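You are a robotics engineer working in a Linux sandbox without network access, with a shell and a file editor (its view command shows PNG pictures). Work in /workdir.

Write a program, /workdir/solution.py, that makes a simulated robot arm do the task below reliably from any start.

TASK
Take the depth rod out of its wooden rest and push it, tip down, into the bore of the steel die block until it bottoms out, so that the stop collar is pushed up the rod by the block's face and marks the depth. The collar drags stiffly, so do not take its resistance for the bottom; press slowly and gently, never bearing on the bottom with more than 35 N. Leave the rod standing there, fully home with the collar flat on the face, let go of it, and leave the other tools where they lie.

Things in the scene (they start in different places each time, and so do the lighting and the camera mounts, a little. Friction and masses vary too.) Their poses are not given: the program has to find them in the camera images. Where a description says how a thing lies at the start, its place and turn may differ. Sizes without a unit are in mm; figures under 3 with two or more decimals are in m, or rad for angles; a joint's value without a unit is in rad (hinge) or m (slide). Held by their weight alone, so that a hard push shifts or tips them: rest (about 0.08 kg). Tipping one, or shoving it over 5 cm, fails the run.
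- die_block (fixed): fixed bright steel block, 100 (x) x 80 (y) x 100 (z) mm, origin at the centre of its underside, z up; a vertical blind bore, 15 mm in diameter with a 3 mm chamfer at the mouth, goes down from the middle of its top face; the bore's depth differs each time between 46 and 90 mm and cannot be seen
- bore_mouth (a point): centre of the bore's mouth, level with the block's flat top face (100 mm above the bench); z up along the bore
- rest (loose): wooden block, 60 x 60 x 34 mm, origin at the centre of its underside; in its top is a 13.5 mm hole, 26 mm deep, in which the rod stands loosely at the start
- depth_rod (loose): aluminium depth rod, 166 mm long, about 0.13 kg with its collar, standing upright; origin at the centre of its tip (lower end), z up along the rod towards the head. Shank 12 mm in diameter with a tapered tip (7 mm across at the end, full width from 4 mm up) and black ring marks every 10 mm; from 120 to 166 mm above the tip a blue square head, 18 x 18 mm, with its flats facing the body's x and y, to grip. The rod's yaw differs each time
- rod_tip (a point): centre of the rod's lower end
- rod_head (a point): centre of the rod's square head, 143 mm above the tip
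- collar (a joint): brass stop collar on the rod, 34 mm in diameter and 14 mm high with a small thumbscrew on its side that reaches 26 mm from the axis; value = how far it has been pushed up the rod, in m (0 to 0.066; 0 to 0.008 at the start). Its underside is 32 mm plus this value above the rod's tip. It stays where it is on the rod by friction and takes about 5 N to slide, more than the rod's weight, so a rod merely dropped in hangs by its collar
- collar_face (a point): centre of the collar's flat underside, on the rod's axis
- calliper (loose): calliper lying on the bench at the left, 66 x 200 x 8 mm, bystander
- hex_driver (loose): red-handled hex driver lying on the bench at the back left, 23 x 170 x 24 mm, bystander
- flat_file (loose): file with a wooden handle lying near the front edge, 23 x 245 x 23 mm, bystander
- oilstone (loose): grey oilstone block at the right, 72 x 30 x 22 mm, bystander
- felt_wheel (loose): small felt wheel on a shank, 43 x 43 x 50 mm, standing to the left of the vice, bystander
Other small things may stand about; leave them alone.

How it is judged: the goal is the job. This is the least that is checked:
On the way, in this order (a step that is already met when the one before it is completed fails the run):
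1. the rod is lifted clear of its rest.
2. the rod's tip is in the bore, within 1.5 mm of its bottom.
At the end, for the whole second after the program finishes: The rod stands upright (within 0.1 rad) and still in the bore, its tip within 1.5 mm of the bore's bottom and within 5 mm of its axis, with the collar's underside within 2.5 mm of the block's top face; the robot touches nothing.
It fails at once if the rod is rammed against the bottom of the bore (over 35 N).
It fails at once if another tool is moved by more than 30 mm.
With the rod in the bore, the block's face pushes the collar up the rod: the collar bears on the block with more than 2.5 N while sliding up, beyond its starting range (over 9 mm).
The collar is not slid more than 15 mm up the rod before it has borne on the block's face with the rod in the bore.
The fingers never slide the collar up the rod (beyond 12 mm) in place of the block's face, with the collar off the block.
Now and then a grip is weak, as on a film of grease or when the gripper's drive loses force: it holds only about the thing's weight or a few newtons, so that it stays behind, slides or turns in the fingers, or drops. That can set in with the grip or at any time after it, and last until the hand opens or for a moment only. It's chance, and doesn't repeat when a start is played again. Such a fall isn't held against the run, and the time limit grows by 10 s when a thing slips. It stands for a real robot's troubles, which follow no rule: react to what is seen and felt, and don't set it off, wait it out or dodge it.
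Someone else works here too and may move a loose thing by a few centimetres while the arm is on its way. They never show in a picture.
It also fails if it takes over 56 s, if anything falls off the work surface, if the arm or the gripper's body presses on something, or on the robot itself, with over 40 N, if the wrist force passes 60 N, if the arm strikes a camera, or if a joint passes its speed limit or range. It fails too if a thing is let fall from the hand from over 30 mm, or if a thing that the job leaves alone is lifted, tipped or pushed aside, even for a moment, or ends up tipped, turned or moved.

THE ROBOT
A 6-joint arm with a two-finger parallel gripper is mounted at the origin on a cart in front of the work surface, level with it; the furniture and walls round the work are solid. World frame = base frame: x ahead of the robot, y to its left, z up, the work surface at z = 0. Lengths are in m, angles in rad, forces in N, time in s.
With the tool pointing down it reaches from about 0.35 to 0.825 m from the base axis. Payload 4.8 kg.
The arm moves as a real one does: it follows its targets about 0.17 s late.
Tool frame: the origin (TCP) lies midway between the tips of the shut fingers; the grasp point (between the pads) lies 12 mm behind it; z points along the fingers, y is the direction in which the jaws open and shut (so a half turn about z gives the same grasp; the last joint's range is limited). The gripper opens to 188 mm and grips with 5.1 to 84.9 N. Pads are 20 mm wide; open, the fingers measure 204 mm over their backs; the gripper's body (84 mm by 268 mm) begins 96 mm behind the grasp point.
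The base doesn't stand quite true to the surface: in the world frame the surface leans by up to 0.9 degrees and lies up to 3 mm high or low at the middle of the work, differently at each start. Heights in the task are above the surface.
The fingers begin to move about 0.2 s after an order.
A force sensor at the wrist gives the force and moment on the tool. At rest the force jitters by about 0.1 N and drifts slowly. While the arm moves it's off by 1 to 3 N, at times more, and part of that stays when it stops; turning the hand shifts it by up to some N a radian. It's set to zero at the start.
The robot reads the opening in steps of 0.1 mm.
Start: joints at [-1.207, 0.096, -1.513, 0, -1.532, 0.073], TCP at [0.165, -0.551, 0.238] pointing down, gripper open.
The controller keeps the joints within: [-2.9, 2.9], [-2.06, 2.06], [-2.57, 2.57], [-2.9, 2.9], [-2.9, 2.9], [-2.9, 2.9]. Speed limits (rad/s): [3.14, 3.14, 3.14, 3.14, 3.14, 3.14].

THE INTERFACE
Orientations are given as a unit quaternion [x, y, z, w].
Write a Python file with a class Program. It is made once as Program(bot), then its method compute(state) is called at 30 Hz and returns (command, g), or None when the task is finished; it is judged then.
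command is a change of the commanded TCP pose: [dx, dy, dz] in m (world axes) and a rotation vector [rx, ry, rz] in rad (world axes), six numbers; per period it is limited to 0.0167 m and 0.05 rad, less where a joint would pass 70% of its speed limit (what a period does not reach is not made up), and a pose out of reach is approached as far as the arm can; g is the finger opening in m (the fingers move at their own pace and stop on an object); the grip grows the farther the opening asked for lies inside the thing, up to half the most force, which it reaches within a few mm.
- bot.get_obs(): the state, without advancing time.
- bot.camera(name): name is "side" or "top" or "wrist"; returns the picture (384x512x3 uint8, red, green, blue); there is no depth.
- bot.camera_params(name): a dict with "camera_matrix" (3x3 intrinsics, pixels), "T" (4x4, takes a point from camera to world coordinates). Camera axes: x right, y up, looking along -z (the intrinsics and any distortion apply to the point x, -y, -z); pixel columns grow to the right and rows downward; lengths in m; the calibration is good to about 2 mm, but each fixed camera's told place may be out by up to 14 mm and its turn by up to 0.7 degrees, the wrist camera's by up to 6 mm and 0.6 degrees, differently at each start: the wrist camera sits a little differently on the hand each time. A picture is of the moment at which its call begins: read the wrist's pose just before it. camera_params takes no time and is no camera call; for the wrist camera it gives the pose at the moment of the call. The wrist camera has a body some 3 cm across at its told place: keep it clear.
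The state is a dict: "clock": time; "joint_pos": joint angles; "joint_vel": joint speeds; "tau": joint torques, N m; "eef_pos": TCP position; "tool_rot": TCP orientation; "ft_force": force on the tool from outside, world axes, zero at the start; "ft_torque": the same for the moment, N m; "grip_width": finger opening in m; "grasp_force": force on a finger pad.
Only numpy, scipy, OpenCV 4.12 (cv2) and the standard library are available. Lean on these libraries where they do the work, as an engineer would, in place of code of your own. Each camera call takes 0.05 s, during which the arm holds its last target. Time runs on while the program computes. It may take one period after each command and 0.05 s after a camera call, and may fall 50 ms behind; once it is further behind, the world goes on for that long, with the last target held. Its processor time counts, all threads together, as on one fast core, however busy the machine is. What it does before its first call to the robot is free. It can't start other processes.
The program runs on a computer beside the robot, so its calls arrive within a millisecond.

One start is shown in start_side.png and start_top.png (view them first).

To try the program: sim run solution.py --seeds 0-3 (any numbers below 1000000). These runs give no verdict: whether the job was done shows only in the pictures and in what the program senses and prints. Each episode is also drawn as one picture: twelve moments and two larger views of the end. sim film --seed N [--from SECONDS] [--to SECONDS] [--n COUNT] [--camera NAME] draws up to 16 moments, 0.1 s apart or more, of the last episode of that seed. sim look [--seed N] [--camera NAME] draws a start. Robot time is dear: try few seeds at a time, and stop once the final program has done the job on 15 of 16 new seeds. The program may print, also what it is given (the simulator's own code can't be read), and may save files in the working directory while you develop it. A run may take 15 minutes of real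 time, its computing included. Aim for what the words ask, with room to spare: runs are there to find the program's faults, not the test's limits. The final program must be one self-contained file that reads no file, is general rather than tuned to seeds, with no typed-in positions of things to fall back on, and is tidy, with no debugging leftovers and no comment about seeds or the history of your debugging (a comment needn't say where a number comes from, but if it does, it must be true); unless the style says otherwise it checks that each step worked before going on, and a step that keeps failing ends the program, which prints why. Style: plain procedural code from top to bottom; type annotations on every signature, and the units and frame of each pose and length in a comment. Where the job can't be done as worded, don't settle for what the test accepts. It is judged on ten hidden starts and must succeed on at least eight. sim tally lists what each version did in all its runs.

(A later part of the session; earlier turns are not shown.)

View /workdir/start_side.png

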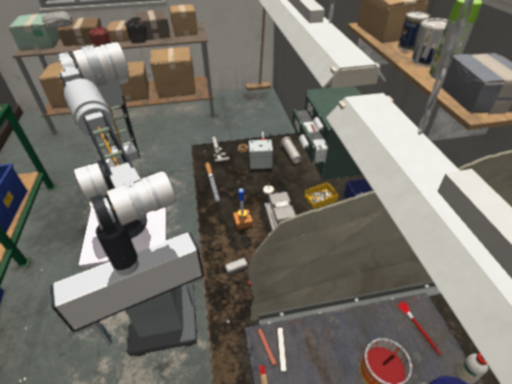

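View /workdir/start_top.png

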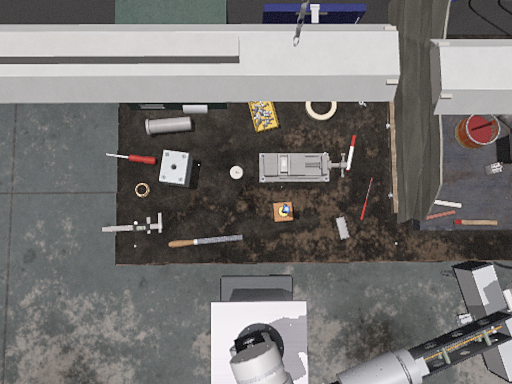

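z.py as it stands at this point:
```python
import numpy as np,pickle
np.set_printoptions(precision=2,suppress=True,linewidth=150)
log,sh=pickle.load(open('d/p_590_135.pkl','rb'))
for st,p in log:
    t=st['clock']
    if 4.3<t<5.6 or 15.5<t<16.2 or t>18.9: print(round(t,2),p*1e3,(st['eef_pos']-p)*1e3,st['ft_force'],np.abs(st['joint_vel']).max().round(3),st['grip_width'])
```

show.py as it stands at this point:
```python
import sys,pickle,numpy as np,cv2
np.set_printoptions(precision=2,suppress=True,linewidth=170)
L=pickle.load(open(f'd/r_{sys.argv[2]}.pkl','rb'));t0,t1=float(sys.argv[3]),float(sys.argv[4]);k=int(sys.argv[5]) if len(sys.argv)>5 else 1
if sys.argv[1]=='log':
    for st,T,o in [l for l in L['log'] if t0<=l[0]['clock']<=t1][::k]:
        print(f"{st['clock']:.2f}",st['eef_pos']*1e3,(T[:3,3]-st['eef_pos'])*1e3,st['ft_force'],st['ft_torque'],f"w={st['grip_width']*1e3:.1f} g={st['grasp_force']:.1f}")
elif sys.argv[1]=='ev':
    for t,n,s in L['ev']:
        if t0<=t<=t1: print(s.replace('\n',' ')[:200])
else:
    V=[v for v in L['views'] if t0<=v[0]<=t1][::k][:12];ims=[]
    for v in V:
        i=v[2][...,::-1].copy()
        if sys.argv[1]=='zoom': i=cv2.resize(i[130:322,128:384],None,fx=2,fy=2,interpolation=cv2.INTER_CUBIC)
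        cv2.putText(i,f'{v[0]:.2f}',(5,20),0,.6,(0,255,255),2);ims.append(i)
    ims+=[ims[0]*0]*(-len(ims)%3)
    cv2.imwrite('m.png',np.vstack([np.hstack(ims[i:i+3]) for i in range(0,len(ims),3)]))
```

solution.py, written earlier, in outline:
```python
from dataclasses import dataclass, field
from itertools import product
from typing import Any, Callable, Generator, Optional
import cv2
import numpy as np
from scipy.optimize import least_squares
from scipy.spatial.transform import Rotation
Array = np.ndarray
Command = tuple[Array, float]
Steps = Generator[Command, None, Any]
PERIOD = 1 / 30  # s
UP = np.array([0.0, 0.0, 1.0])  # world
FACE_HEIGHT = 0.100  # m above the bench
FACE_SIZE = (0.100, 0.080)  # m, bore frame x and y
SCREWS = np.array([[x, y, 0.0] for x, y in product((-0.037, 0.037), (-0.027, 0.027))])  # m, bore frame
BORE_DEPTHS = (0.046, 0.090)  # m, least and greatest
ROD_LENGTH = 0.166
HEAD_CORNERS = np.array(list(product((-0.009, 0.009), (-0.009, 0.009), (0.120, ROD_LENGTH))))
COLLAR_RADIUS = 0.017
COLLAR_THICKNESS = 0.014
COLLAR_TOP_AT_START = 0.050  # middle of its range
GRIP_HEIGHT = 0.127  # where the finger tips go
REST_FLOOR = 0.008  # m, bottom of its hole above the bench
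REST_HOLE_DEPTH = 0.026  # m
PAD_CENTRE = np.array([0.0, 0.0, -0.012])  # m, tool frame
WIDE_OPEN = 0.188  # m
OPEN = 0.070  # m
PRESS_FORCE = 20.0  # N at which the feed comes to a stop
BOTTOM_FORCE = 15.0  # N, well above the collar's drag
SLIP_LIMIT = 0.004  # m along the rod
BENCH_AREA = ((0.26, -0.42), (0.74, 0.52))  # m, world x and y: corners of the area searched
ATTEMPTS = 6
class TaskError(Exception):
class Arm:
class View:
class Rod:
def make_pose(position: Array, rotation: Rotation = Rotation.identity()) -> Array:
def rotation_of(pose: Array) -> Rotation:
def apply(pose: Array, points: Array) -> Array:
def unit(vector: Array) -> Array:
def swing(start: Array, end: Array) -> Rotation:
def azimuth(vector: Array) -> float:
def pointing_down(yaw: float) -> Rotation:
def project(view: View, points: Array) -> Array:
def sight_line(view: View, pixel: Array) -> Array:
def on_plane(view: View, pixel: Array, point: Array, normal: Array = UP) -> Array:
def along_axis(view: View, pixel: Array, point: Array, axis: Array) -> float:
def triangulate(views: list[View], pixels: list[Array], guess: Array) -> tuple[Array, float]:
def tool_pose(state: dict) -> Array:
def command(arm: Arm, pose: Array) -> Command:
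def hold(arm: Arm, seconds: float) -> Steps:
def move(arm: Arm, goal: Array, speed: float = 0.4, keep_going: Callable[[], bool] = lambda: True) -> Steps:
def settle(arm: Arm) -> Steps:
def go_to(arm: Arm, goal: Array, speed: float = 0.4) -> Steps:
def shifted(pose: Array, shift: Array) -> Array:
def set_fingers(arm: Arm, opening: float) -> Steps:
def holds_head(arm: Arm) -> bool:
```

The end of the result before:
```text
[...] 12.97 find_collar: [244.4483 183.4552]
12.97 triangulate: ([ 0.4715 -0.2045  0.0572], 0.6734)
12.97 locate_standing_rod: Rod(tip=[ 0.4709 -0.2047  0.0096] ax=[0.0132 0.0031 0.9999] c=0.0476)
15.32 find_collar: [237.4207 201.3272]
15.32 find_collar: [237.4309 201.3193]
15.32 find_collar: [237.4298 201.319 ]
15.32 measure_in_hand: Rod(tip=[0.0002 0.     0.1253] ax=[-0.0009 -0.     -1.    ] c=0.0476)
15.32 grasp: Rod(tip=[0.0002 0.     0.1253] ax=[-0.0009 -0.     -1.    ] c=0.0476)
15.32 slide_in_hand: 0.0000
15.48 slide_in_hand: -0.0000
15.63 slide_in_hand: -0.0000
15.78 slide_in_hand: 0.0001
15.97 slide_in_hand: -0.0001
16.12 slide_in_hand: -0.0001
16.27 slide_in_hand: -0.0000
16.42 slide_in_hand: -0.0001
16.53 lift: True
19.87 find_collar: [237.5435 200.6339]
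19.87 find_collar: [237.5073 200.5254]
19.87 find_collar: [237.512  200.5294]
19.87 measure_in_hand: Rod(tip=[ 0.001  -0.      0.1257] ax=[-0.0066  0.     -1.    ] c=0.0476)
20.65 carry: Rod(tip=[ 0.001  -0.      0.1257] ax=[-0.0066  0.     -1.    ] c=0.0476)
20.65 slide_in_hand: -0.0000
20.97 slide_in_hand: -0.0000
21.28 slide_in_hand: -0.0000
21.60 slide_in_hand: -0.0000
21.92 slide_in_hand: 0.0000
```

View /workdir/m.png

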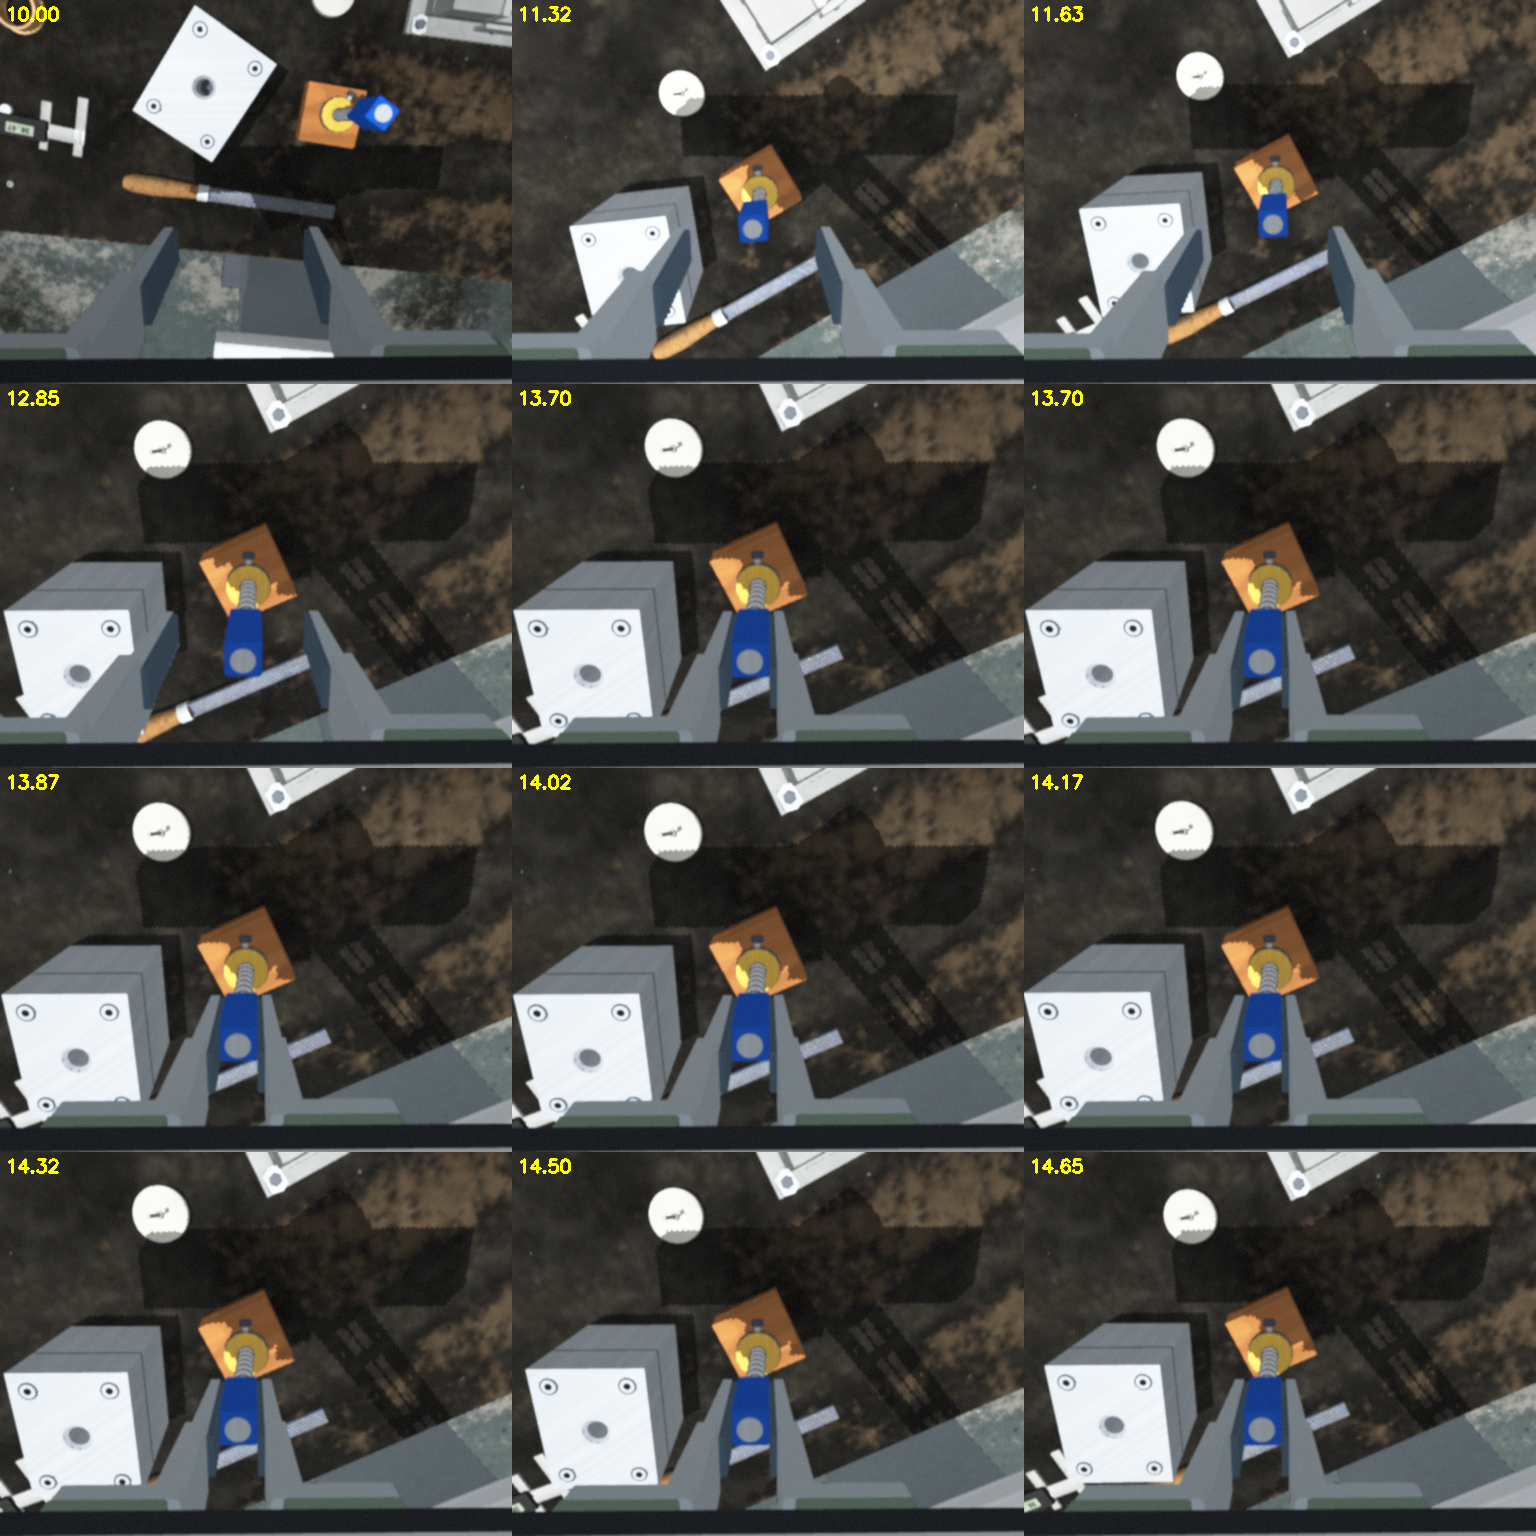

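```bash
cd /workdir; cat > z.py <<'E'
import pickle,cv2,numpy as np
from solution import *
out=[]
for tag,ts in (('5202',(20.55,20.87,24.03,28.4)),('2740',(11.3,11.37,12.0,12.97))):
    L=pickle.load(open(f'd/r_{tag}.pkl','rb'));row=[];row2=[]
    for t in ts:
        v=min([v for v in L['views'] if v[1]=='wrist'],key=lambda v:abs(v[0]-t));m=blue_mask(v[2]);n,l,st,c=cv2.connectedComponentsWithStats(m);x,y=c[1+st[1:,4].argmax()].astype(int)
        print(v[0],x,y)
        f=lambda i:cv2.resize(i[y-50:y+50,x-50:x+50],None,fx=4,fy=4,interpolation=0)
        row.append(f(v[2][...,::-1]));row2.append(f(np.dstack([m*255]*3)))
        if t==20.87: print(v[2][y+18,x-26:x+26])
    out+=[np.hstack(row),np.hstack(row2)]
cv2.imwrite('m.png',np.vstack(out))
E
python z.py; python show.py log 2740 24 28.5 2
```

View /workdir/m.png

```text
20.55 239 249
20.8667 239 249
[[ 81 100 121]
 [ 82 102 123]
 [ 83 104 125]
 [ 87 107 128]
 [ 83 106 124]
 [ 87 106 128]
 [ 76 100 137]
 [ 61  99 170]
 [ 47 101 204]
 [ 40 103 215]
 [ 39 102 220]
 [ 44 105 222]
 [ 49 106 219]
 [ 88 129 217]
 [142 162 215]
 [177 189 212]
 [190 201 212]
 [196 205 213]
 [196 206 215]
 [201 211 220]
 [200 211 219]
 [202 211 221]
 [204 212 221]
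 [202 211 220]
 [200 209 217]
 [197 210 217]
 [200 209 218]
 [196 207 215]
 [197 206 217]
 [204 212 221]
 [199 209 220]
 [201 210 219]
 [200 207 216]
 [198 207 216]
 [196 208 215]
 [193 205 214]
 [172 190 215]
 [125 153 214]
 [ 74 119 218]
 [ 40 104 218]
 [ 41 105 221]
 [ 39 102 221]
 [ 38 101 215]
 [ 50  97 197]
 [ 71 104 160]
 [ 81 104 132]
 [ 81 104 123]
 [ 82 101 122]
 [ 84 103 122]
 [ 85 103 121]
 [109 127 142]
 [143 159 167]]
24.0333 239 248
27.05 242 211
11.3667 395 91
11.3667 395 91
11.9167 395 91
12.9667 238 217
24.00 [531.73 357.74 185.09] [ 0.13  0.22 -0.7 ] [-0.02  1.65  3.96] [0.07 0.04 0.02] w=17.8 g=42.3
24.07 [531.72 357.74 184.51] [ 0.14  0.23 -0.52] [-0.3   1.23  3.67] [0.08 0.04 0.01] w=17.8 g=42.3
24.13 [531.71 357.77 183.98] [ 0.15  0.22 -0.39] [-0.5   1.17  4.02] [0.09 0.04 0.02] w=17.8 g=42.3
24.25 [531.71 357.76 183.25] [ 0.15  0.25 -0.36] [-0.23  1.13  4.14] [0.08 0.03 0.02] w=17.8 g=42.3
24.32 [531.71 357.74 182.96] [ 0.14  0.29 -0.47] [-0.27  0.85  4.11] [0.09 0.04 0.02] w=17.8 g=42.3
24.38 [531.71 357.73 182.49] [ 0.14  0.31 -0.4 ] [-0.48  1.24  3.82] [0.1  0.04 0.01] w=17.8 g=42.3
24.45 [531.7  357.74 182.01] [ 0.15  0.31 -0.32] [-0.42  1.21  4.11] [0.08 0.04 0.03] w=17.8 g=42.3
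24.57 [531.71 357.73 181.32] [ 0.14  0.35 -0.33] [-0.47  1.21  3.82] [0.09 0.03 0.02] w=17.8 g=42.3
24.63 [531.68 357.74 181.02] [ 0.16  0.36 -0.43] [-0.36  1.35  3.83] [0.09 0.04 0.01] w=17.8 g=42.3
24.70 [531.7  357.77 180.61] [ 0.14  0.34 -0.42] [-0.07  1.4   3.91] [0.05 0.02 0.02] w=17.8 g=42.3
24.77 [531.64 357.84 180.09] [ 0.2   0.28 -0.3 ] [0.45 0.7  3.78] [-0.07 -0.1   0.01] w=17.8 g=42.3
24.88 [531.63 357.87 179.41] [ 0.21  0.26 -0.33] [0.29 0.39 3.94] [-0.11 -0.13  0.01] w=17.8 g=42.3
24.95 [531.62 357.86 179.12] [ 0.23  0.27 -0.43] [0.37 0.56 3.9 ] [-0.13 -0.13  0.01] w=17.8 g=42.3
25.02 [531.61 357.87 178.7 ] [ 0.24  0.27 -0.41] [0.45 0.25 3.97] [-0.14 -0.13  0.01] w=17.8 g=42.3
25.08 [531.6  357.87 178.21] [ 0.25  0.28 -0.33] [0.62 0.57 4.13] [-0.12 -0.13  0.01] w=17.8 g=42.3
25.20 [531.6  357.87 177.55] [ 0.26  0.29 -0.36] [0.49 0.5  4.08] [-0.13 -0.13  0.03] w=17.8 g=42.3
25.27 [531.58 357.86 177.24] [ 0.29  0.3  -0.46] [0.5  0.53 4.35] [-0.14 -0.14  0.01] w=17.8 g=42.3
25.33 [531.59 357.87 176.8 ] [ 0.29  0.3  -0.41] [0.39 0.63 4.14] [-0.13 -0.15  0.01] w=17.8 g=42.3
25.40 [531.56 357.88 176.35] [ 0.32  0.31 -0.37] [0.27 0.55 4.15] [-0.12 -0.13  0.01] w=17.8 g=42.3
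25.52 [531.55 357.86 175.65] [ 0.35  0.34 -0.36] [0.24 0.61 3.74] [-0.13 -0.13  0.02] w=17.8 g=42.3
25.58 [531.55 357.85 175.33] [ 0.35  0.35 -0.44] [0.34 0.63 4.09] [-0.13 -0.14  0.02] w=17.8 g=42.3
25.65 [531.54 357.85 174.89] [ 0.38  0.36 -0.41] [0.26 0.55 3.93] [-0.12 -0.14  0.02] w=17.8 g=42.3
25.72 [531.53 357.87 174.43] [ 0.4   0.35 -0.35] [0.48 0.49 3.82] [-0.12 -0.15  0.02] w=17.8 g=42.3
25.83 [531.55 357.87 173.75] [ 0.39  0.37 -0.37] [0.49 0.63 4.22] [-0.13 -0.13  0.01] w=17.8 g=42.3
25.90 [531.56 357.89 173.65] [ 0.39  0.36 -0.67] [0.37 0.82 5.22] [-0.11 -0.11  0.02] w=17.8 g=42.3
25.97 [531.59 357.89 173.62] [ 0.37  0.37 -1.04] [0.16 0.79 6.93] [-0.11 -0.03  0.03] w=17.8 g=42.3
26.03 [531.65 357.93 173.6 ] [ 0.31  0.33 -1.39] [-0.08  0.48  8.38] [-0.15  0.06  0.02] w=17.8 g=42.3
26.15 [531.74 358.02 173.55] [ 0.19  0.23 -1.89] [-0.41  0.38 10.02] [-0.19  0.18  0.01] w=17.8 g=42.3
26.22 [531.79 358.04 173.53] [ 0.12  0.2  -2.14] [-0.51  0.39 11.22] [-0.21  0.24  0.02] w=17.8 g=42.3
26.28 [531.85 358.06 173.53] [ 0.03  0.16 -2.38] [-0.71  0.3  12.49] [-0.22  0.31  0.02] w=17.8 g=42.3
26.35 [531.91 358.12 173.53] [-0.07  0.08 -2.57] [-0.78  0.17 13.68] [-0.24  0.39  0.03] w=17.8 g=42.3
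26.47 [531.96 358.13 173.49] [-0.21  0.01 -2.77] [-1.12  0.24 15.12] [-0.26  0.47  0.01] w=17.8 g=42.3
26.53 [532.   358.16 173.47] [-0.3  -0.04 -2.86] [-1.27  0.05 15.91] [-0.26  0.51  0.02] w=17.8 g=42.3
26.60 [532.01 358.18 173.45] [-0.38 -0.1  -2.92] [-1.22  0.23 16.92] [-0.27  0.53  0.02] w=17.8 g=42.3
26.67 [532.04 358.17 173.43] [-0.46 -0.13 -2.96] [-1.3   0.13 17.86] [-0.28  0.56  0.01] w=17.8 g=42.3
26.78 [532.05 358.17 173.41] [-0.6  -0.19 -2.94] [-1.4   0.22 18.86] [-0.27  0.6   0.02] w=17.8 g=42.3
26.85 [532.07 358.2  173.43] [-0.69 -0.26 -2.95] [-1.41  0.19 19.49] [-0.27  0.61  0.02] w=17.8 g=42.3
26.92 [532.08 358.17 173.4 ] [-0.78 -0.28 -2.89] [-1.41  0.22 20.09] [-0.26  0.62  0.02] w=17.8 g=42.3
26.98 [532.05 358.16 173.37] [-0.84 -0.31 -2.81] [-1.4   0.27 20.6 ] [-0.24  0.61  0.01] w=17.8 g=42.3
27.10 [532.08 358.16 173.4 ] [-0.86 -0.31 -2.66] [-1.36  0.27 21.13] [-0.23  0.62  0.02] w=17.8 g=42.3
27.17 [532.03 358.16 173.36] [-0.52 -0.19 -1.67] [-1.3   0.33 21.31] [-0.23  0.61  0.01] w=17.8 g=42.3
27.23 [532.05 358.18 173.39] [-0.17 -0.06 -0.52] [-1.24  0.22 21.27] [-0.23  0.63  0.02] w=17.8 g=42.3
27.30 [532.05 358.17 173.37] [-0.    0.02  0.02] [-1.33  0.35 21.22] [-0.23  0.62  0.02] w=17.8 g=42.3
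27.37 [532.06 358.16 173.39] [-0.01  0.03  0.01] [-1.35  0.31 21.25] [-0.22  0.62  0.02] w=17.8 g=42.3
27.43 [532.06 358.15 173.37] [-0.01  0.03  0.02] [-1.37  0.27 21.23] [-0.22  0.6   0.03] w=17.8 g=42.3
27.50 [532.04 358.16 173.37] [0.01 0.02 0.03] [-1.45  0.33 21.25] [-0.22  0.61  0.03] w=17.8 g=42.3
27.57 [532.23 358.84 169.12] [-0.18 -0.65  4.28] [-0.2   1.48 -4.77] [0.08 0.   0.  ] w=26.0 g=0.0
27.63 [533.31 359.32 170.7 ] [-1.27 -1.14  2.7 ] [0.68 0.75 2.66] [ 0.03 -0.08  0.01] w=40.1 g=0.0
27.70 [532.4  358.98 169.12] [-0.35 -0.79  4.28] [ 0.14  0.74 -2.55] [ 0.02 -0.02  0.01] w=55.8 g=0.0
27.77 [531.92 358.65 170.62] [ 0.13 -0.46  2.78] [-0.05  0.9   2.72] [ 0.01 -0.03  0.02] w=66.5 g=0.0
27.83 [531.51 358.58 169.24] [ 0.54 -0.39  4.16] [ 0.17  1.28 -2.05] [ 0.05 -0.05  0.02] w=69.2 g=0.0
27.90 [531.76 358.64 170.48] [ 0.29 -0.45  2.91] [0.51 1.03 1.95] [ 0.03 -0.05  0.02] w=69.8 g=0.0
27.97 [530.96 358.23 169.37] [ 1.09 -0.04  4.03] [-0.24  1.14 -2.  ] [ 0.02 -0.02  0.01] w=70.0 g=0.0
28.03 [531.19 358.19 170.41] [ 0.86 -0.    4.01] [0.47 1.26 1.68] [ 0.06 -0.05  0.  ] w=70.0 g=0.0
28.10 [530.85 357.84 169.71] [ 1.2   0.35 12.47] [ 0.7   1.06 -1.03] [ 0.02 -0.04  0.03] w=70.0 g=0.0
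28.17 [530.52 357.68 171.74] [ 1.53  0.51 23.9 ] [ 0.14  1.57 -1.23] [ 0.05 -0.05  0.01] w=70.0 g=0.0
28.23 [530.53 357.67 177.82] [ 1.52  0.51 33.34] [ 0.54  0.54 -2.06] [ 0.03 -0.04 -0.  ] w=70.0 g=0.0
28.30 [531.03 358.01 189.41] [ 1.02  0.18 35.2 ] [ 0.49  0.36 -1.52] [ 0.03 -0.04  0.01] w=70.0 g=0.0
28.37 [531.84 358.39 203.39] [ 0.21 -0.2  28.98] [0.55 0.15 0.2 ] [ 0.05 -0.04  0.01] w=70.0 g=0.0
28.43 [532.34 358.62 216.02] [-0.3  -0.44 17.38] [0.31 0.23 0.71] [ 0.04 -0.04  0.02] w=70.0 g=0.0
28.50 [532.52 358.72 224.79] [-0.47 -0.53  8.6 ] [1.53 1.1  2.24] [ 0.04 -0.04  0.01] w=70.0 g=0.0
```

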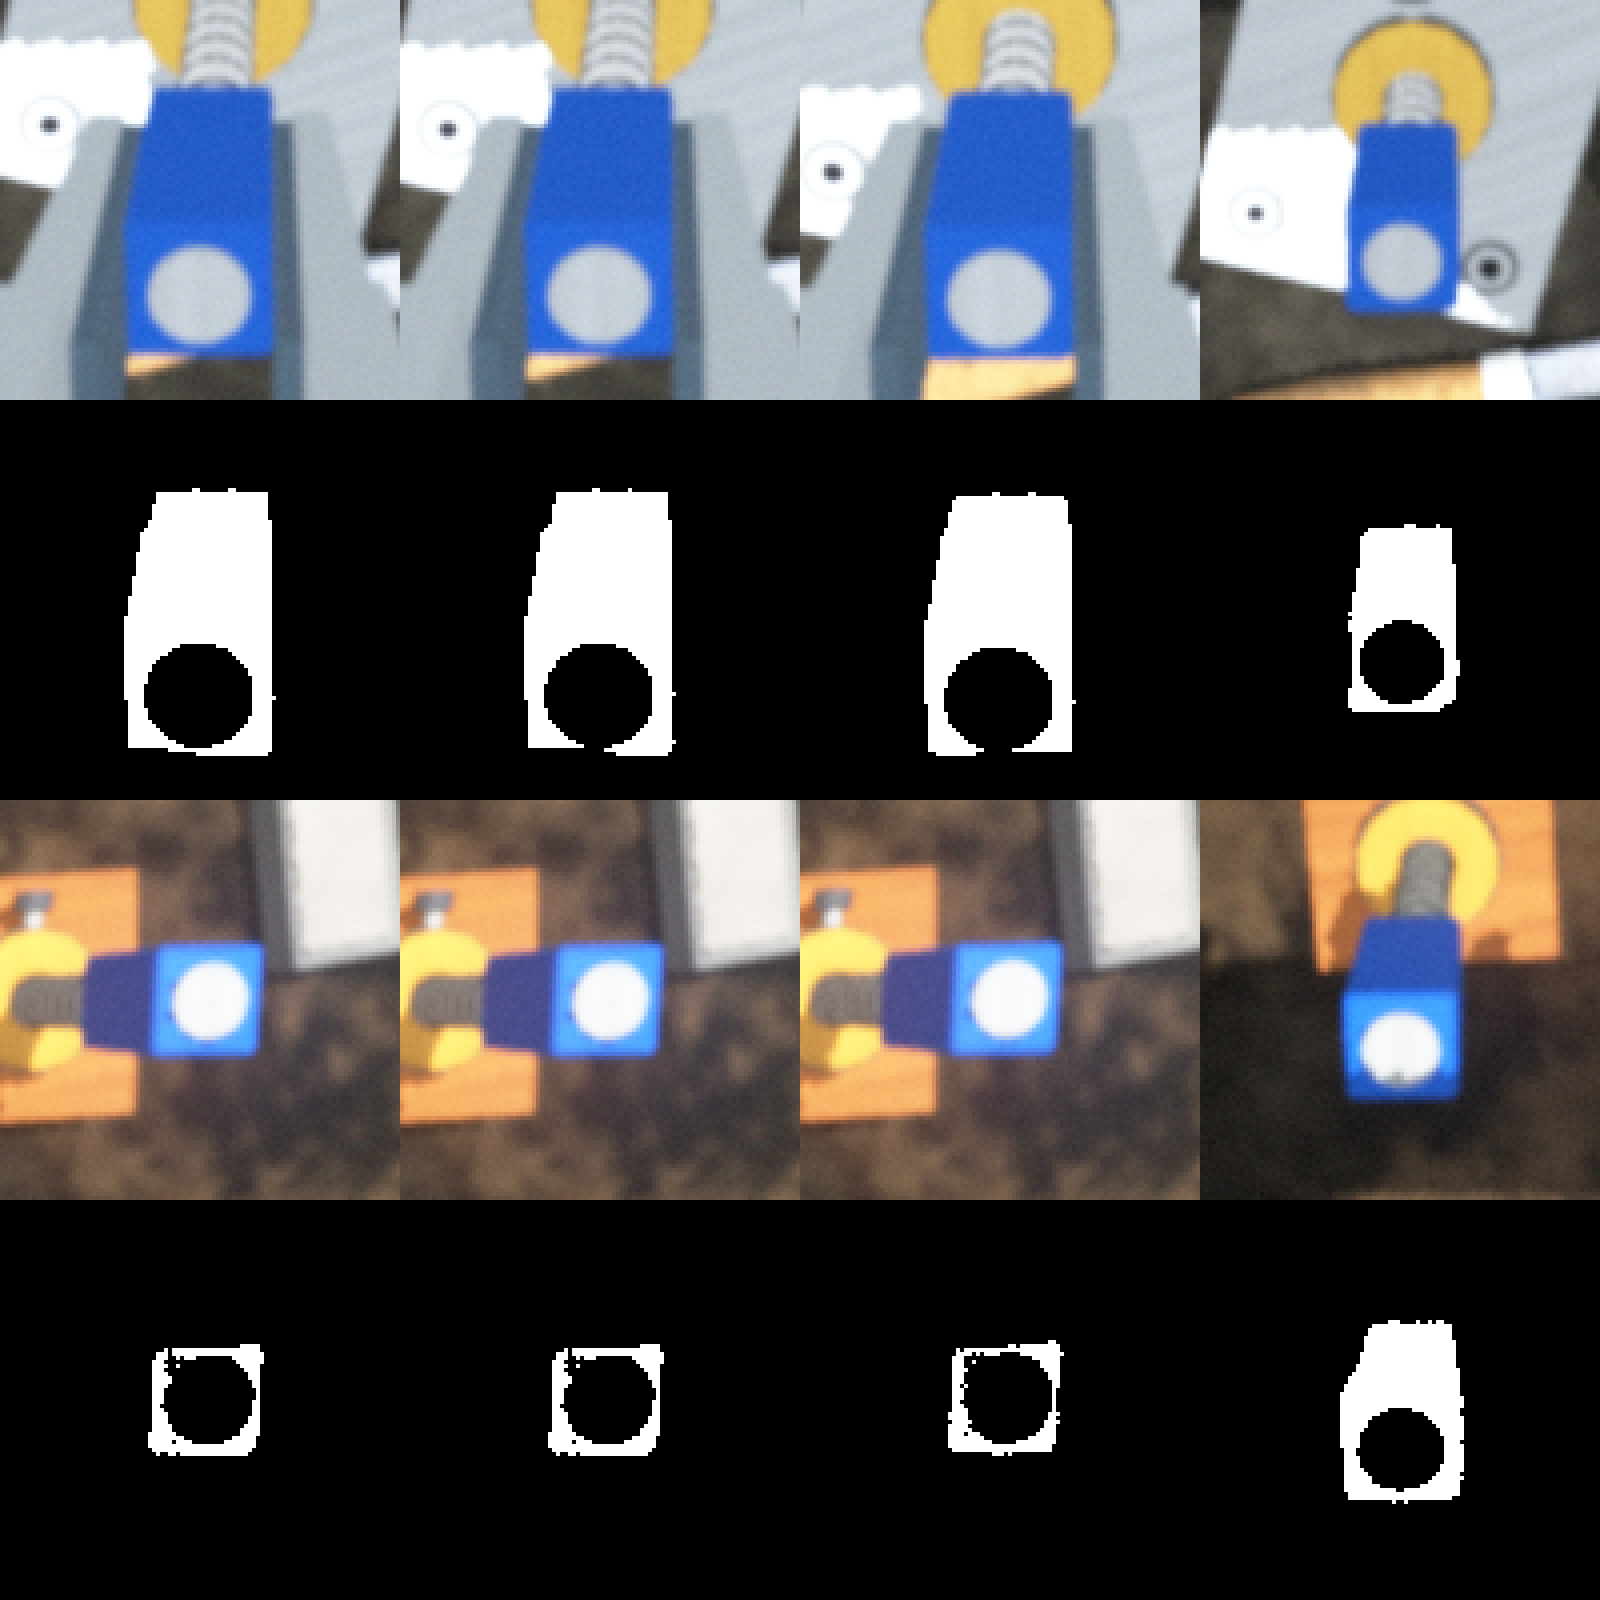

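```bash
cd /workdir; cat > z.py <<'E'
import pickle,cv2,numpy as np
from solution import *
np.set_printoptions(precision=4,suppress=True,linewidth=170)
L=pickle.load(open(f'd/r_5202.pkl','rb'))
V=[(v[0],View(*v[2:])) for v in L['views'] if v[1]=='wrist']
c,yaw=spot_block(View(*L['views'][0][2:]))
X=np.linalg.inv(V[0][1].tool)@V[0][1].camera
S=[]
for t,v in V:
    if t>12.9 and not 16<t<16.5: continue
    v.camera=v.tool@X
    f=find_screws(v,c,yaw);print(t,len(f));S+=[(t,v,i,u) for i,u in f]
for extra in (1e-6,1):
  def res(x):
    b=make_pose(c+x[:3],Rotation.from_euler('zyx',[yaw+x[3],x[4],x[5]]));fx=make_pose(x[6:9],Rotation.from_rotvec(x[9:12]));P=apply(b,SCREWS);r=[]
    for t,v,i,u in S:
        K=v.intrinsics;p=(project(View(None,K,v.camera@fx,None),P[i])-K[:2,2])/K[0,0]
        r.append(p*(1+x[12]+x[13]*(p@p))*K[0,0]+K[:2,2]+x[14:16]*100-u)
    return np.r_[np.ravel(r)/.2,x/np.r_[.1,.1,.003,1,.008,.008,[.004]*3,[.007]*3,np.array([.01,.1,.03,.03])*extra]]
  r=least_squares(res,np.zeros(16),x_scale=.01);print(r.x,'\n',np.sqrt(np.diag(np.linalg.inv(r.jac.T@r.jac))));print(np.c_[[s[0] for s in S],r.fun[:2*len(S)].reshape(-1,2)*.2].round(2).T)
E
python z.py
```

```text
3.6167 4
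5.5667 4
7.45 4
10.0 4
11.3167 2
11.6333 2
12.85 2
16.3833 3
[-0.0058 -0.0016 -0.0277  0.0465 -0.1147  0.0937  0.0114 -0.0342 -0.0484  0.1597  0.0328  0.0491 -0.      0.      0.     -0.    ] 
 [0.0001 0.0001 0.0003 0.001  0.0029 0.0033 0.0003 0.0002 0.0003 0.0008 0.0009 0.0006 0.     0.     0.     0.    ]
[[  3.62   3.62   3.62   3.62   5.57   5.57   5.57   5.57   7.45   7.45   7.45   7.45  10.    10.    10.    10.    11.32  11.32  11.63  11.63  12.85  12.85  16.38
   16.38  16.38]
 [ -8.59  -4.07 -13.46  -8.34   1.93  -0.1   -5.61  -7.83   5.23  -0.26   3.4    0.    10.78   7.61   6.41   4.08 -15.78  -9.91 -14.32  -9.    21.74  30.34   3.57
   -1.79  -1.05]
 [-13.36 -10.26  -3.26  -3.33   1.57   6.85  -1.51   4.24  -0.75   1.98 -10.33  -9.98   1.43   3.6   -2.6    0.    -7.46  -5.91 -11.9   -9.83  15.4   29.12   8.82
    7.43  10.56]]
[-0.0041 -0.0005 -0.0245  0.0471  0.1662 -0.0822  0.0195 -0.0333 -0.0707  0.011  -0.0271  0.0292 -0.2233  0.2366  0.2978  0.5294] 
 [0.0001 0.0001 0.0003 0.0011 0.0024 0.0028 0.0004 0.0003 0.0009 0.0014 0.0019 0.0007 0.0026 0.0046 0.0064 0.0039]
[[  3.62   3.62   3.62   3.62   5.57   5.57   5.57   5.57   7.45   7.45   7.45   7.45  10.    10.    10.    10.    11.32  11.32  11.63  11.63  12.85  12.85  16.38
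   16.38  16.38]
 [ -2.62  -7.65  -6.36 -11.62   1.36  -5.43   0.43  -4.51  -3.38  -0.06   5.63   4.49   5.06   4.21   4.44   4.65  -4.56  -1.47  -7.2   -2.83   2.01  15.43   1.2
    7.77   0.87]
 [ -9.78  -5.11  -8.14  -2.16  11.46   6.1   -2.47  -4.78  -0.91  -4.54  -6.32  -6.3   -6.2    3.71  -3.35   3.98 -10.7   -5.72 -14.76  -8.44   8.88  31.54  15.47
    7.76  10.56]]
```

```bash
cd /workdir; sed -i 's/if t>12.9 and not 16<t<16.5: continue/if t>10.1: continue/' z.py; python z.py
```

```text
3.6167 4
5.5667 4
7.45 4
10.0 4
[-0.0092 -0.0017  0.0051  0.0433  0.0001  0.0064 -0.002   0.0022 -0.0022  0.0018 -0.0059 -0.0115  0.      0.     -0.      0.    ] 
 [0.0001 0.0001 0.0003 0.0028 0.004  0.0045 0.0011 0.0005 0.0004 0.0018 0.0038 0.0022 0.     0.     0.     0.    ]
[[ 3.62  3.62  3.62  3.62  5.57  5.57  5.57  5.57  7.45  7.45  7.45  7.45 10.   10.   10.   10.  ]
 [-0.02 -0.07 -0.01 -0.    0.02  0.03  0.01  0.04  0.01 -0.03 -0.01 -0.03  0.01  0.02 -0.    0.06]
 [ 0.03  0.03 -0.1   0.07  0.    0.02 -0.01  0.02 -0.05  0.03 -0.03 -0.01  0.04 -0.02 -0.03 -0.  ]]
[-0.0092 -0.0017  0.0051  0.0441 -0.0001  0.0065 -0.0023  0.0019 -0.0014  0.0021 -0.0045 -0.0108  0.0027  0.0026 -0.0094  0.0028] 
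 [0.0001 0.0001 0.0003 0.0032 0.0041 0.0045 0.0014 0.0007 0.0021 0.0043 0.0046 0.0027 0.0075 0.015  0.0202 0.0188]
[[ 3.62  3.62  3.62  3.62  5.57  5.57  5.57  5.57  7.45  7.45  7.45  7.45 10.   10.   10.   10.  ]
 [ 0.   -0.07 -0.03 -0.02  0.01  0.02  0.04  0.05  0.   -0.05 -0.   -0.03  0.01  0.03 -0.01  0.05]
 [ 0.03  0.02 -0.09  0.08  0.01  0.02 -0.    0.01 -0.06  0.04 -0.04 -0.03  0.   -0.04  0.    0.03]]
```

```bash
cd /workdir; sim film --seed 4 --from 4.6 --to 13.6 --n 4 --camera top; for s in $(seq 10 33); do sim look --seed $s --camera top; done | awk '{print $2}' > looks.txt; python -c "
import cv2,numpy as np
ims=[cv2.imread(l.strip())[85:275,90:410] for l in open('looks.txt')]
cv2.imwrite('m.png',np.vstack([np.hstack(ims[i:i+4]) for i in range(0,24,4)]))"
cat > kin.py <<'E'
import numpy as np,pickle
from scipy.spatial.transform import Rotation as Ro
from scipy.optimize import least_squares
def fk(q,p,s,full=False):
    T=np.eye(4);pts=[]
    def step(t,ax,a):
        nonlocal T
        M=np.eye(4);M[:3,3]=t;M[:3,:3]=Ro.from_euler(ax,a).as_matrix();T=T@M;pts.append(T[:3,3].copy())
    step([0,0,p[0]],'z',q[0]);step([p[1],p[2],0],'y',s[0]*q[1]);step([p[3],0,p[4]],'y',s[1]*q[2]);step([p[5],0,0],'z',s[2]*q[3]);step([0,p[6],p[7]],'y',s[3]*q[4]);step([p[8],p[9],0],'z',s[4]*q[5]);step([0,0,p[10]],'z',p[11])
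    return pts if full else T
if __name__=='__main__':
    D=[l[0] for l in pickle.load(open('d/r_5202.pkl','rb'))['log'][:600:15]]
    import itertools
    for s in itertools.product([1],[-1],[1,-1],[-1],[1,-1]):
      for y in (0,3.14):
        def res(p):
            r=[]
            for d in D:
                T=fk(d['joint_pos'],p,s);r+=[T[:3,3]-d['eef_pos'],(Ro.from_matrix(T[:3,:3])*Ro.from_quat(d['tool_rot']).inv()).as_rotvec()]
            return np.r_[np.ravel(r),p*1e-4]
        r=least_squares(res,[.2,0,0,0,.5,0,0,.5,0,0,.4,y]);print(s,r.cost,r.x.round(4))
E
python kin.py; ls -t pics | head -30 | grep film
```

View /workdir/m.png

```text
picture: /workdir/pics/part_0_4.png
(1, -1, 1, -1, 1) 5.252080131106306e-08 [ 0.2439  0.      0.0108  0.      0.3863 -0.     -0.0263  0.5367  0.
 -0.0263  0.3692  3.1416]
(1, -1, 1, -1, 1) 5.2520801311457995e-08 [ 0.2439  0.      0.0108  0.      0.3863 -0.     -0.0263  0.5367  0.
 -0.0263  0.3692  3.1416]
(1, -1, 1, -1, -1) 27.766239131635704 [ 0.2439  0.      0.0108  0.      0.3863 -0.     -0.0263  0.5367  0.
 -0.0263  0.3692 -1.9196]
(1, -1, 1, -1, -1) 28.592891284967127 [ 0.2439  0.      0.0108  0.      0.3863 -0.     -0.0263  0.5367  0.
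 -0.0263  0.3692  3.8924]
(1, -1, -1, -1, 1) 0.0746948419146588 [ 0.1345 -0.0138 -0.1004 -0.0219  0.3212 -0.0439  0.028   0.5353 -0.0246
  0.0364  0.236  -3.142 ]
(1, -1, -1, -1, 1) 0.07469484188652387 [ 0.1345 -0.0138 -0.1004 -0.0219  0.3212 -0.0439  0.0259  0.5353 -0.0246
  0.0385  0.236   3.1411]
(1, -1, -1, -1, -1) 27.848075896283778 [ 0.1345 -0.0138 -0.1004 -0.0219  0.3212 -0.0439  0.0353  0.5353 -0.0246
  0.0291  0.236  -1.92  ]
(1, -1, -1, -1, -1) 28.637615405742743 [ 0.1345 -0.0138 -0.1004 -0.0219  0.3212 -0.0439  0.0452  0.5353 -0.0246
  0.0192  0.236   3.8918]
film_5_1.png
film_5_0.png
film_3_4.png
film_3_3.png
```

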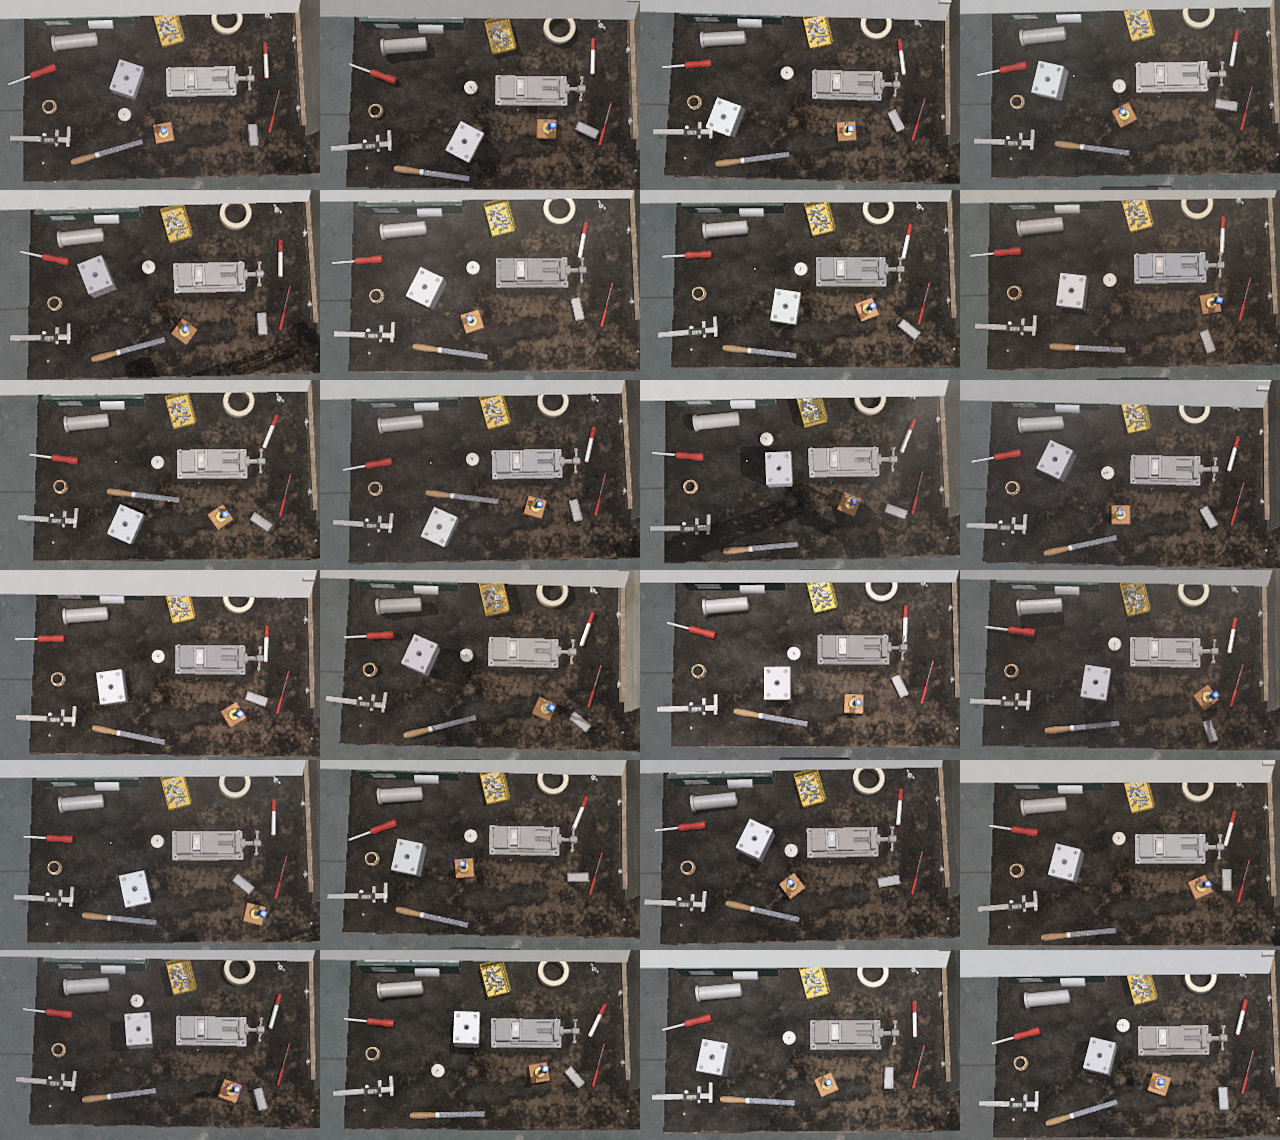

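View /workdir/pics/part_0_4.png

```bash
cd /workdir; cat > z.py <<'E'
from kin import *
from solution import pointing_down,make_pose
np.set_printoptions(precision=2,suppress=True,linewidth=170)
P=[0.2439,0,0.0108,0,0.3863,0,-0.0263,0.5367,0,-0.0263,0.3692,np.pi];S=(1,-1,1,-1,1)
def ik(T,q):
    def res(x):
        F=fk(x,P,S);return np.r_[F[:3,3]-T[:3,3],(Ro.from_matrix(F[:3,:3].T@T[:3,:3])).as_rotvec()]
    return least_squares(res,q,method='lm').x
for b in ((.36,.24),(.42,.12),(.6,.12),(.6,.36),(.48,.38)):
  for flip in (0,np.pi):
    az=np.arctan2(b[1],b[0]);r=np.hypot(*b)
    for rel in (-1.0,):
      q=np.array([az,0,-1.6,0,-1.5,0]);h=az+rel;u=np.array([np.cos(h),np.sin(h),0]);Q=[]
      for a in np.linspace(az,h+flip,8): q=ik(make_pose(np.r_[b,.27],pointing_down(a)),q)
      q0=q
      for a in np.linspace(0,np.pi/2,12):
        q=ik(make_pose(np.r_[b,.27],Ro.from_rotvec(a*np.cross(u,[0,0,1]))*pointing_down(h+flip)),q);Q.append(q)
      q=ik(make_pose(np.r_[b,.19],Ro.from_rotvec(a*np.cross(u,[0,0,1]))*pointing_down(h+flip)),q)
      print(b,round(flip),q0,q,np.abs(Q).max(0),(np.abs(np.diff(Q,axis=0)).max()/(np.pi/22)).round(2),fk(q,P,S,True)[4])
E
python z.py
```

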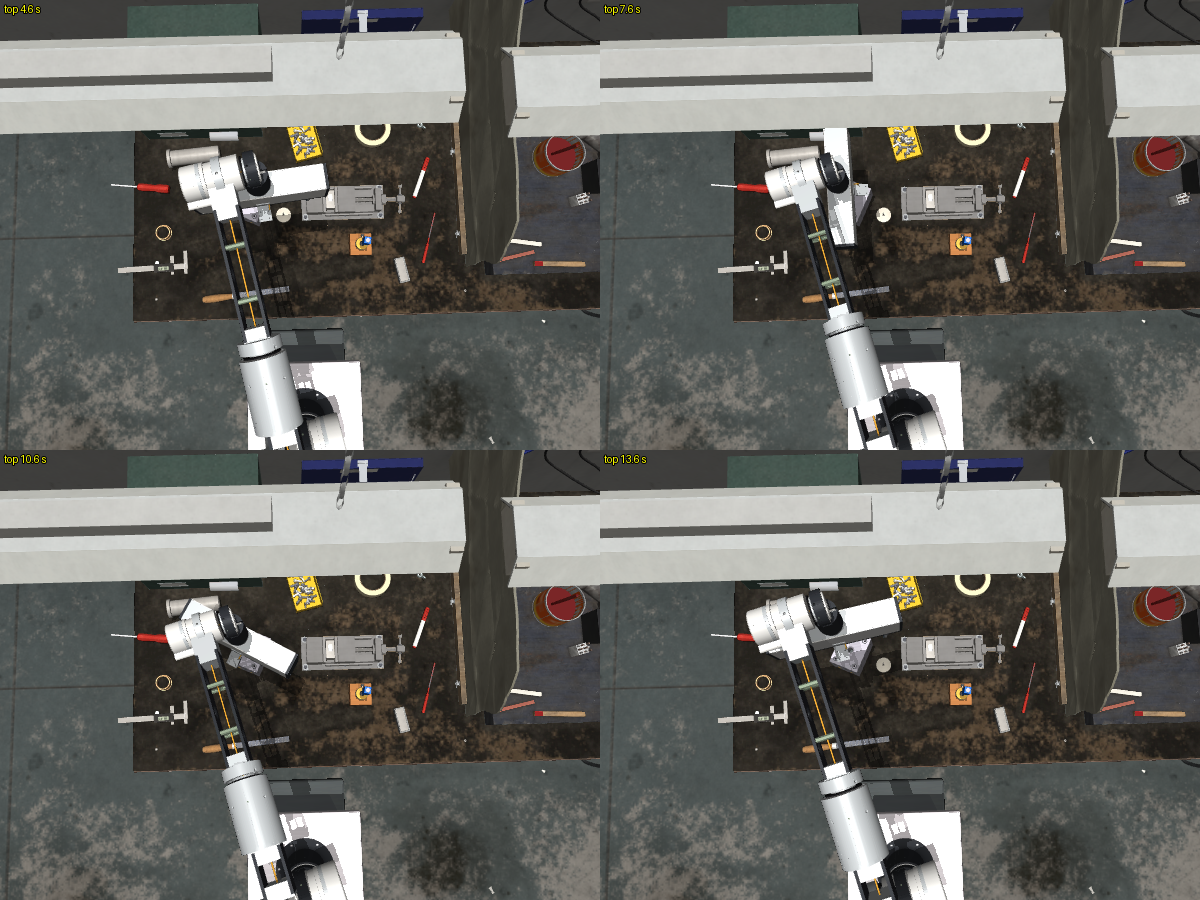

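```text
(0.36, 0.24) 0 [ 0.68 -0.28 -1.8  -0.   -1.61  1.1 ] [ 1.53  0.18 -2.42 -1.25 -1.76  2.63] [1.52 0.47 2.43 1.3  1.82 2.43] 1.04 [0.01 0.37 0.18]
(0.36, 0.24) 3 [ 0.68 -0.28 -1.8   0.   -1.61 -2.04] [ 1.53  0.18 -2.42 -1.25 -1.76 -0.51] [1.52 0.47 2.43 1.3  1.82 2.04] 1.04 [0.01 0.37 0.18]
(0.42, 0.12) 0 [ 0.37 -0.27 -1.79 -0.   -1.61  1.1 ] [ 1.21  0.18 -2.41 -1.26 -1.75  2.63] [1.21 0.45 2.42 1.3  1.81 2.43] 1.04 [0.13 0.35 0.18]
(0.42, 0.12) 3 [ 0.37 -0.27 -1.79  0.   -1.61 -2.05] [ 1.21  0.18 -2.41 -1.26 -1.75 -0.51] [1.21 0.45 2.42 1.3  1.81 2.05] 1.04 [0.13 0.35 0.18]
(0.6, 0.12) 0 [ 0.27  0.19 -1.35 -0.   -1.6   1.07] [ 0.83  0.43 -2.09 -1.52 -1.61  2.52] [0.83 0.27 2.1  1.53 1.61 2.37] 1.1 [0.33 0.37 0.17]
(0.6, 0.12) 3 [ 0.27  0.19 -1.35  0.   -1.6  -2.07] [ 0.83  0.43 -2.09 -1.52 -1.61 -0.62] [0.83 0.27 2.1  1.53 1.61 2.07] 1.1 [0.33 0.37 0.17]
(0.6, 0.36) 0 [ 0.6   0.44 -1.05 -0.   -1.66  1.06] [ 1.08  0.56 -1.89 -1.6  -1.55  2.45] [1.08 0.44 1.89 1.59 1.66 2.32] 1.14 [0.26 0.51 0.17]
(0.6, 0.36) 3 [ 0.6   0.44 -1.05  0.   -1.66 -2.08] [ 1.08  0.56 -1.89 -1.6  -1.55 -0.69] [1.08 0.44 1.89 1.59 1.66 2.08] 1.14 [0.26 0.51 0.17]
(0.48, 0.38) 0 [ 0.74  0.19 -1.35 -0.   -1.6   1.07] [ 1.3   0.43 -2.09 -1.52 -1.6   2.52] [1.3  0.27 2.1  1.53 1.61 2.37] 1.1 [0.12 0.48 0.17]
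(0.48, 0.38) 3 [ 0.74  0.19 -1.35  0.   -1.6  -2.07] [ 1.3   0.43 -2.09 -1.52 -1.6  -0.62] [1.3  0.27 2.1  1.53 1.61 2.07] 1.1 [0.12 0.48 0.17]
```

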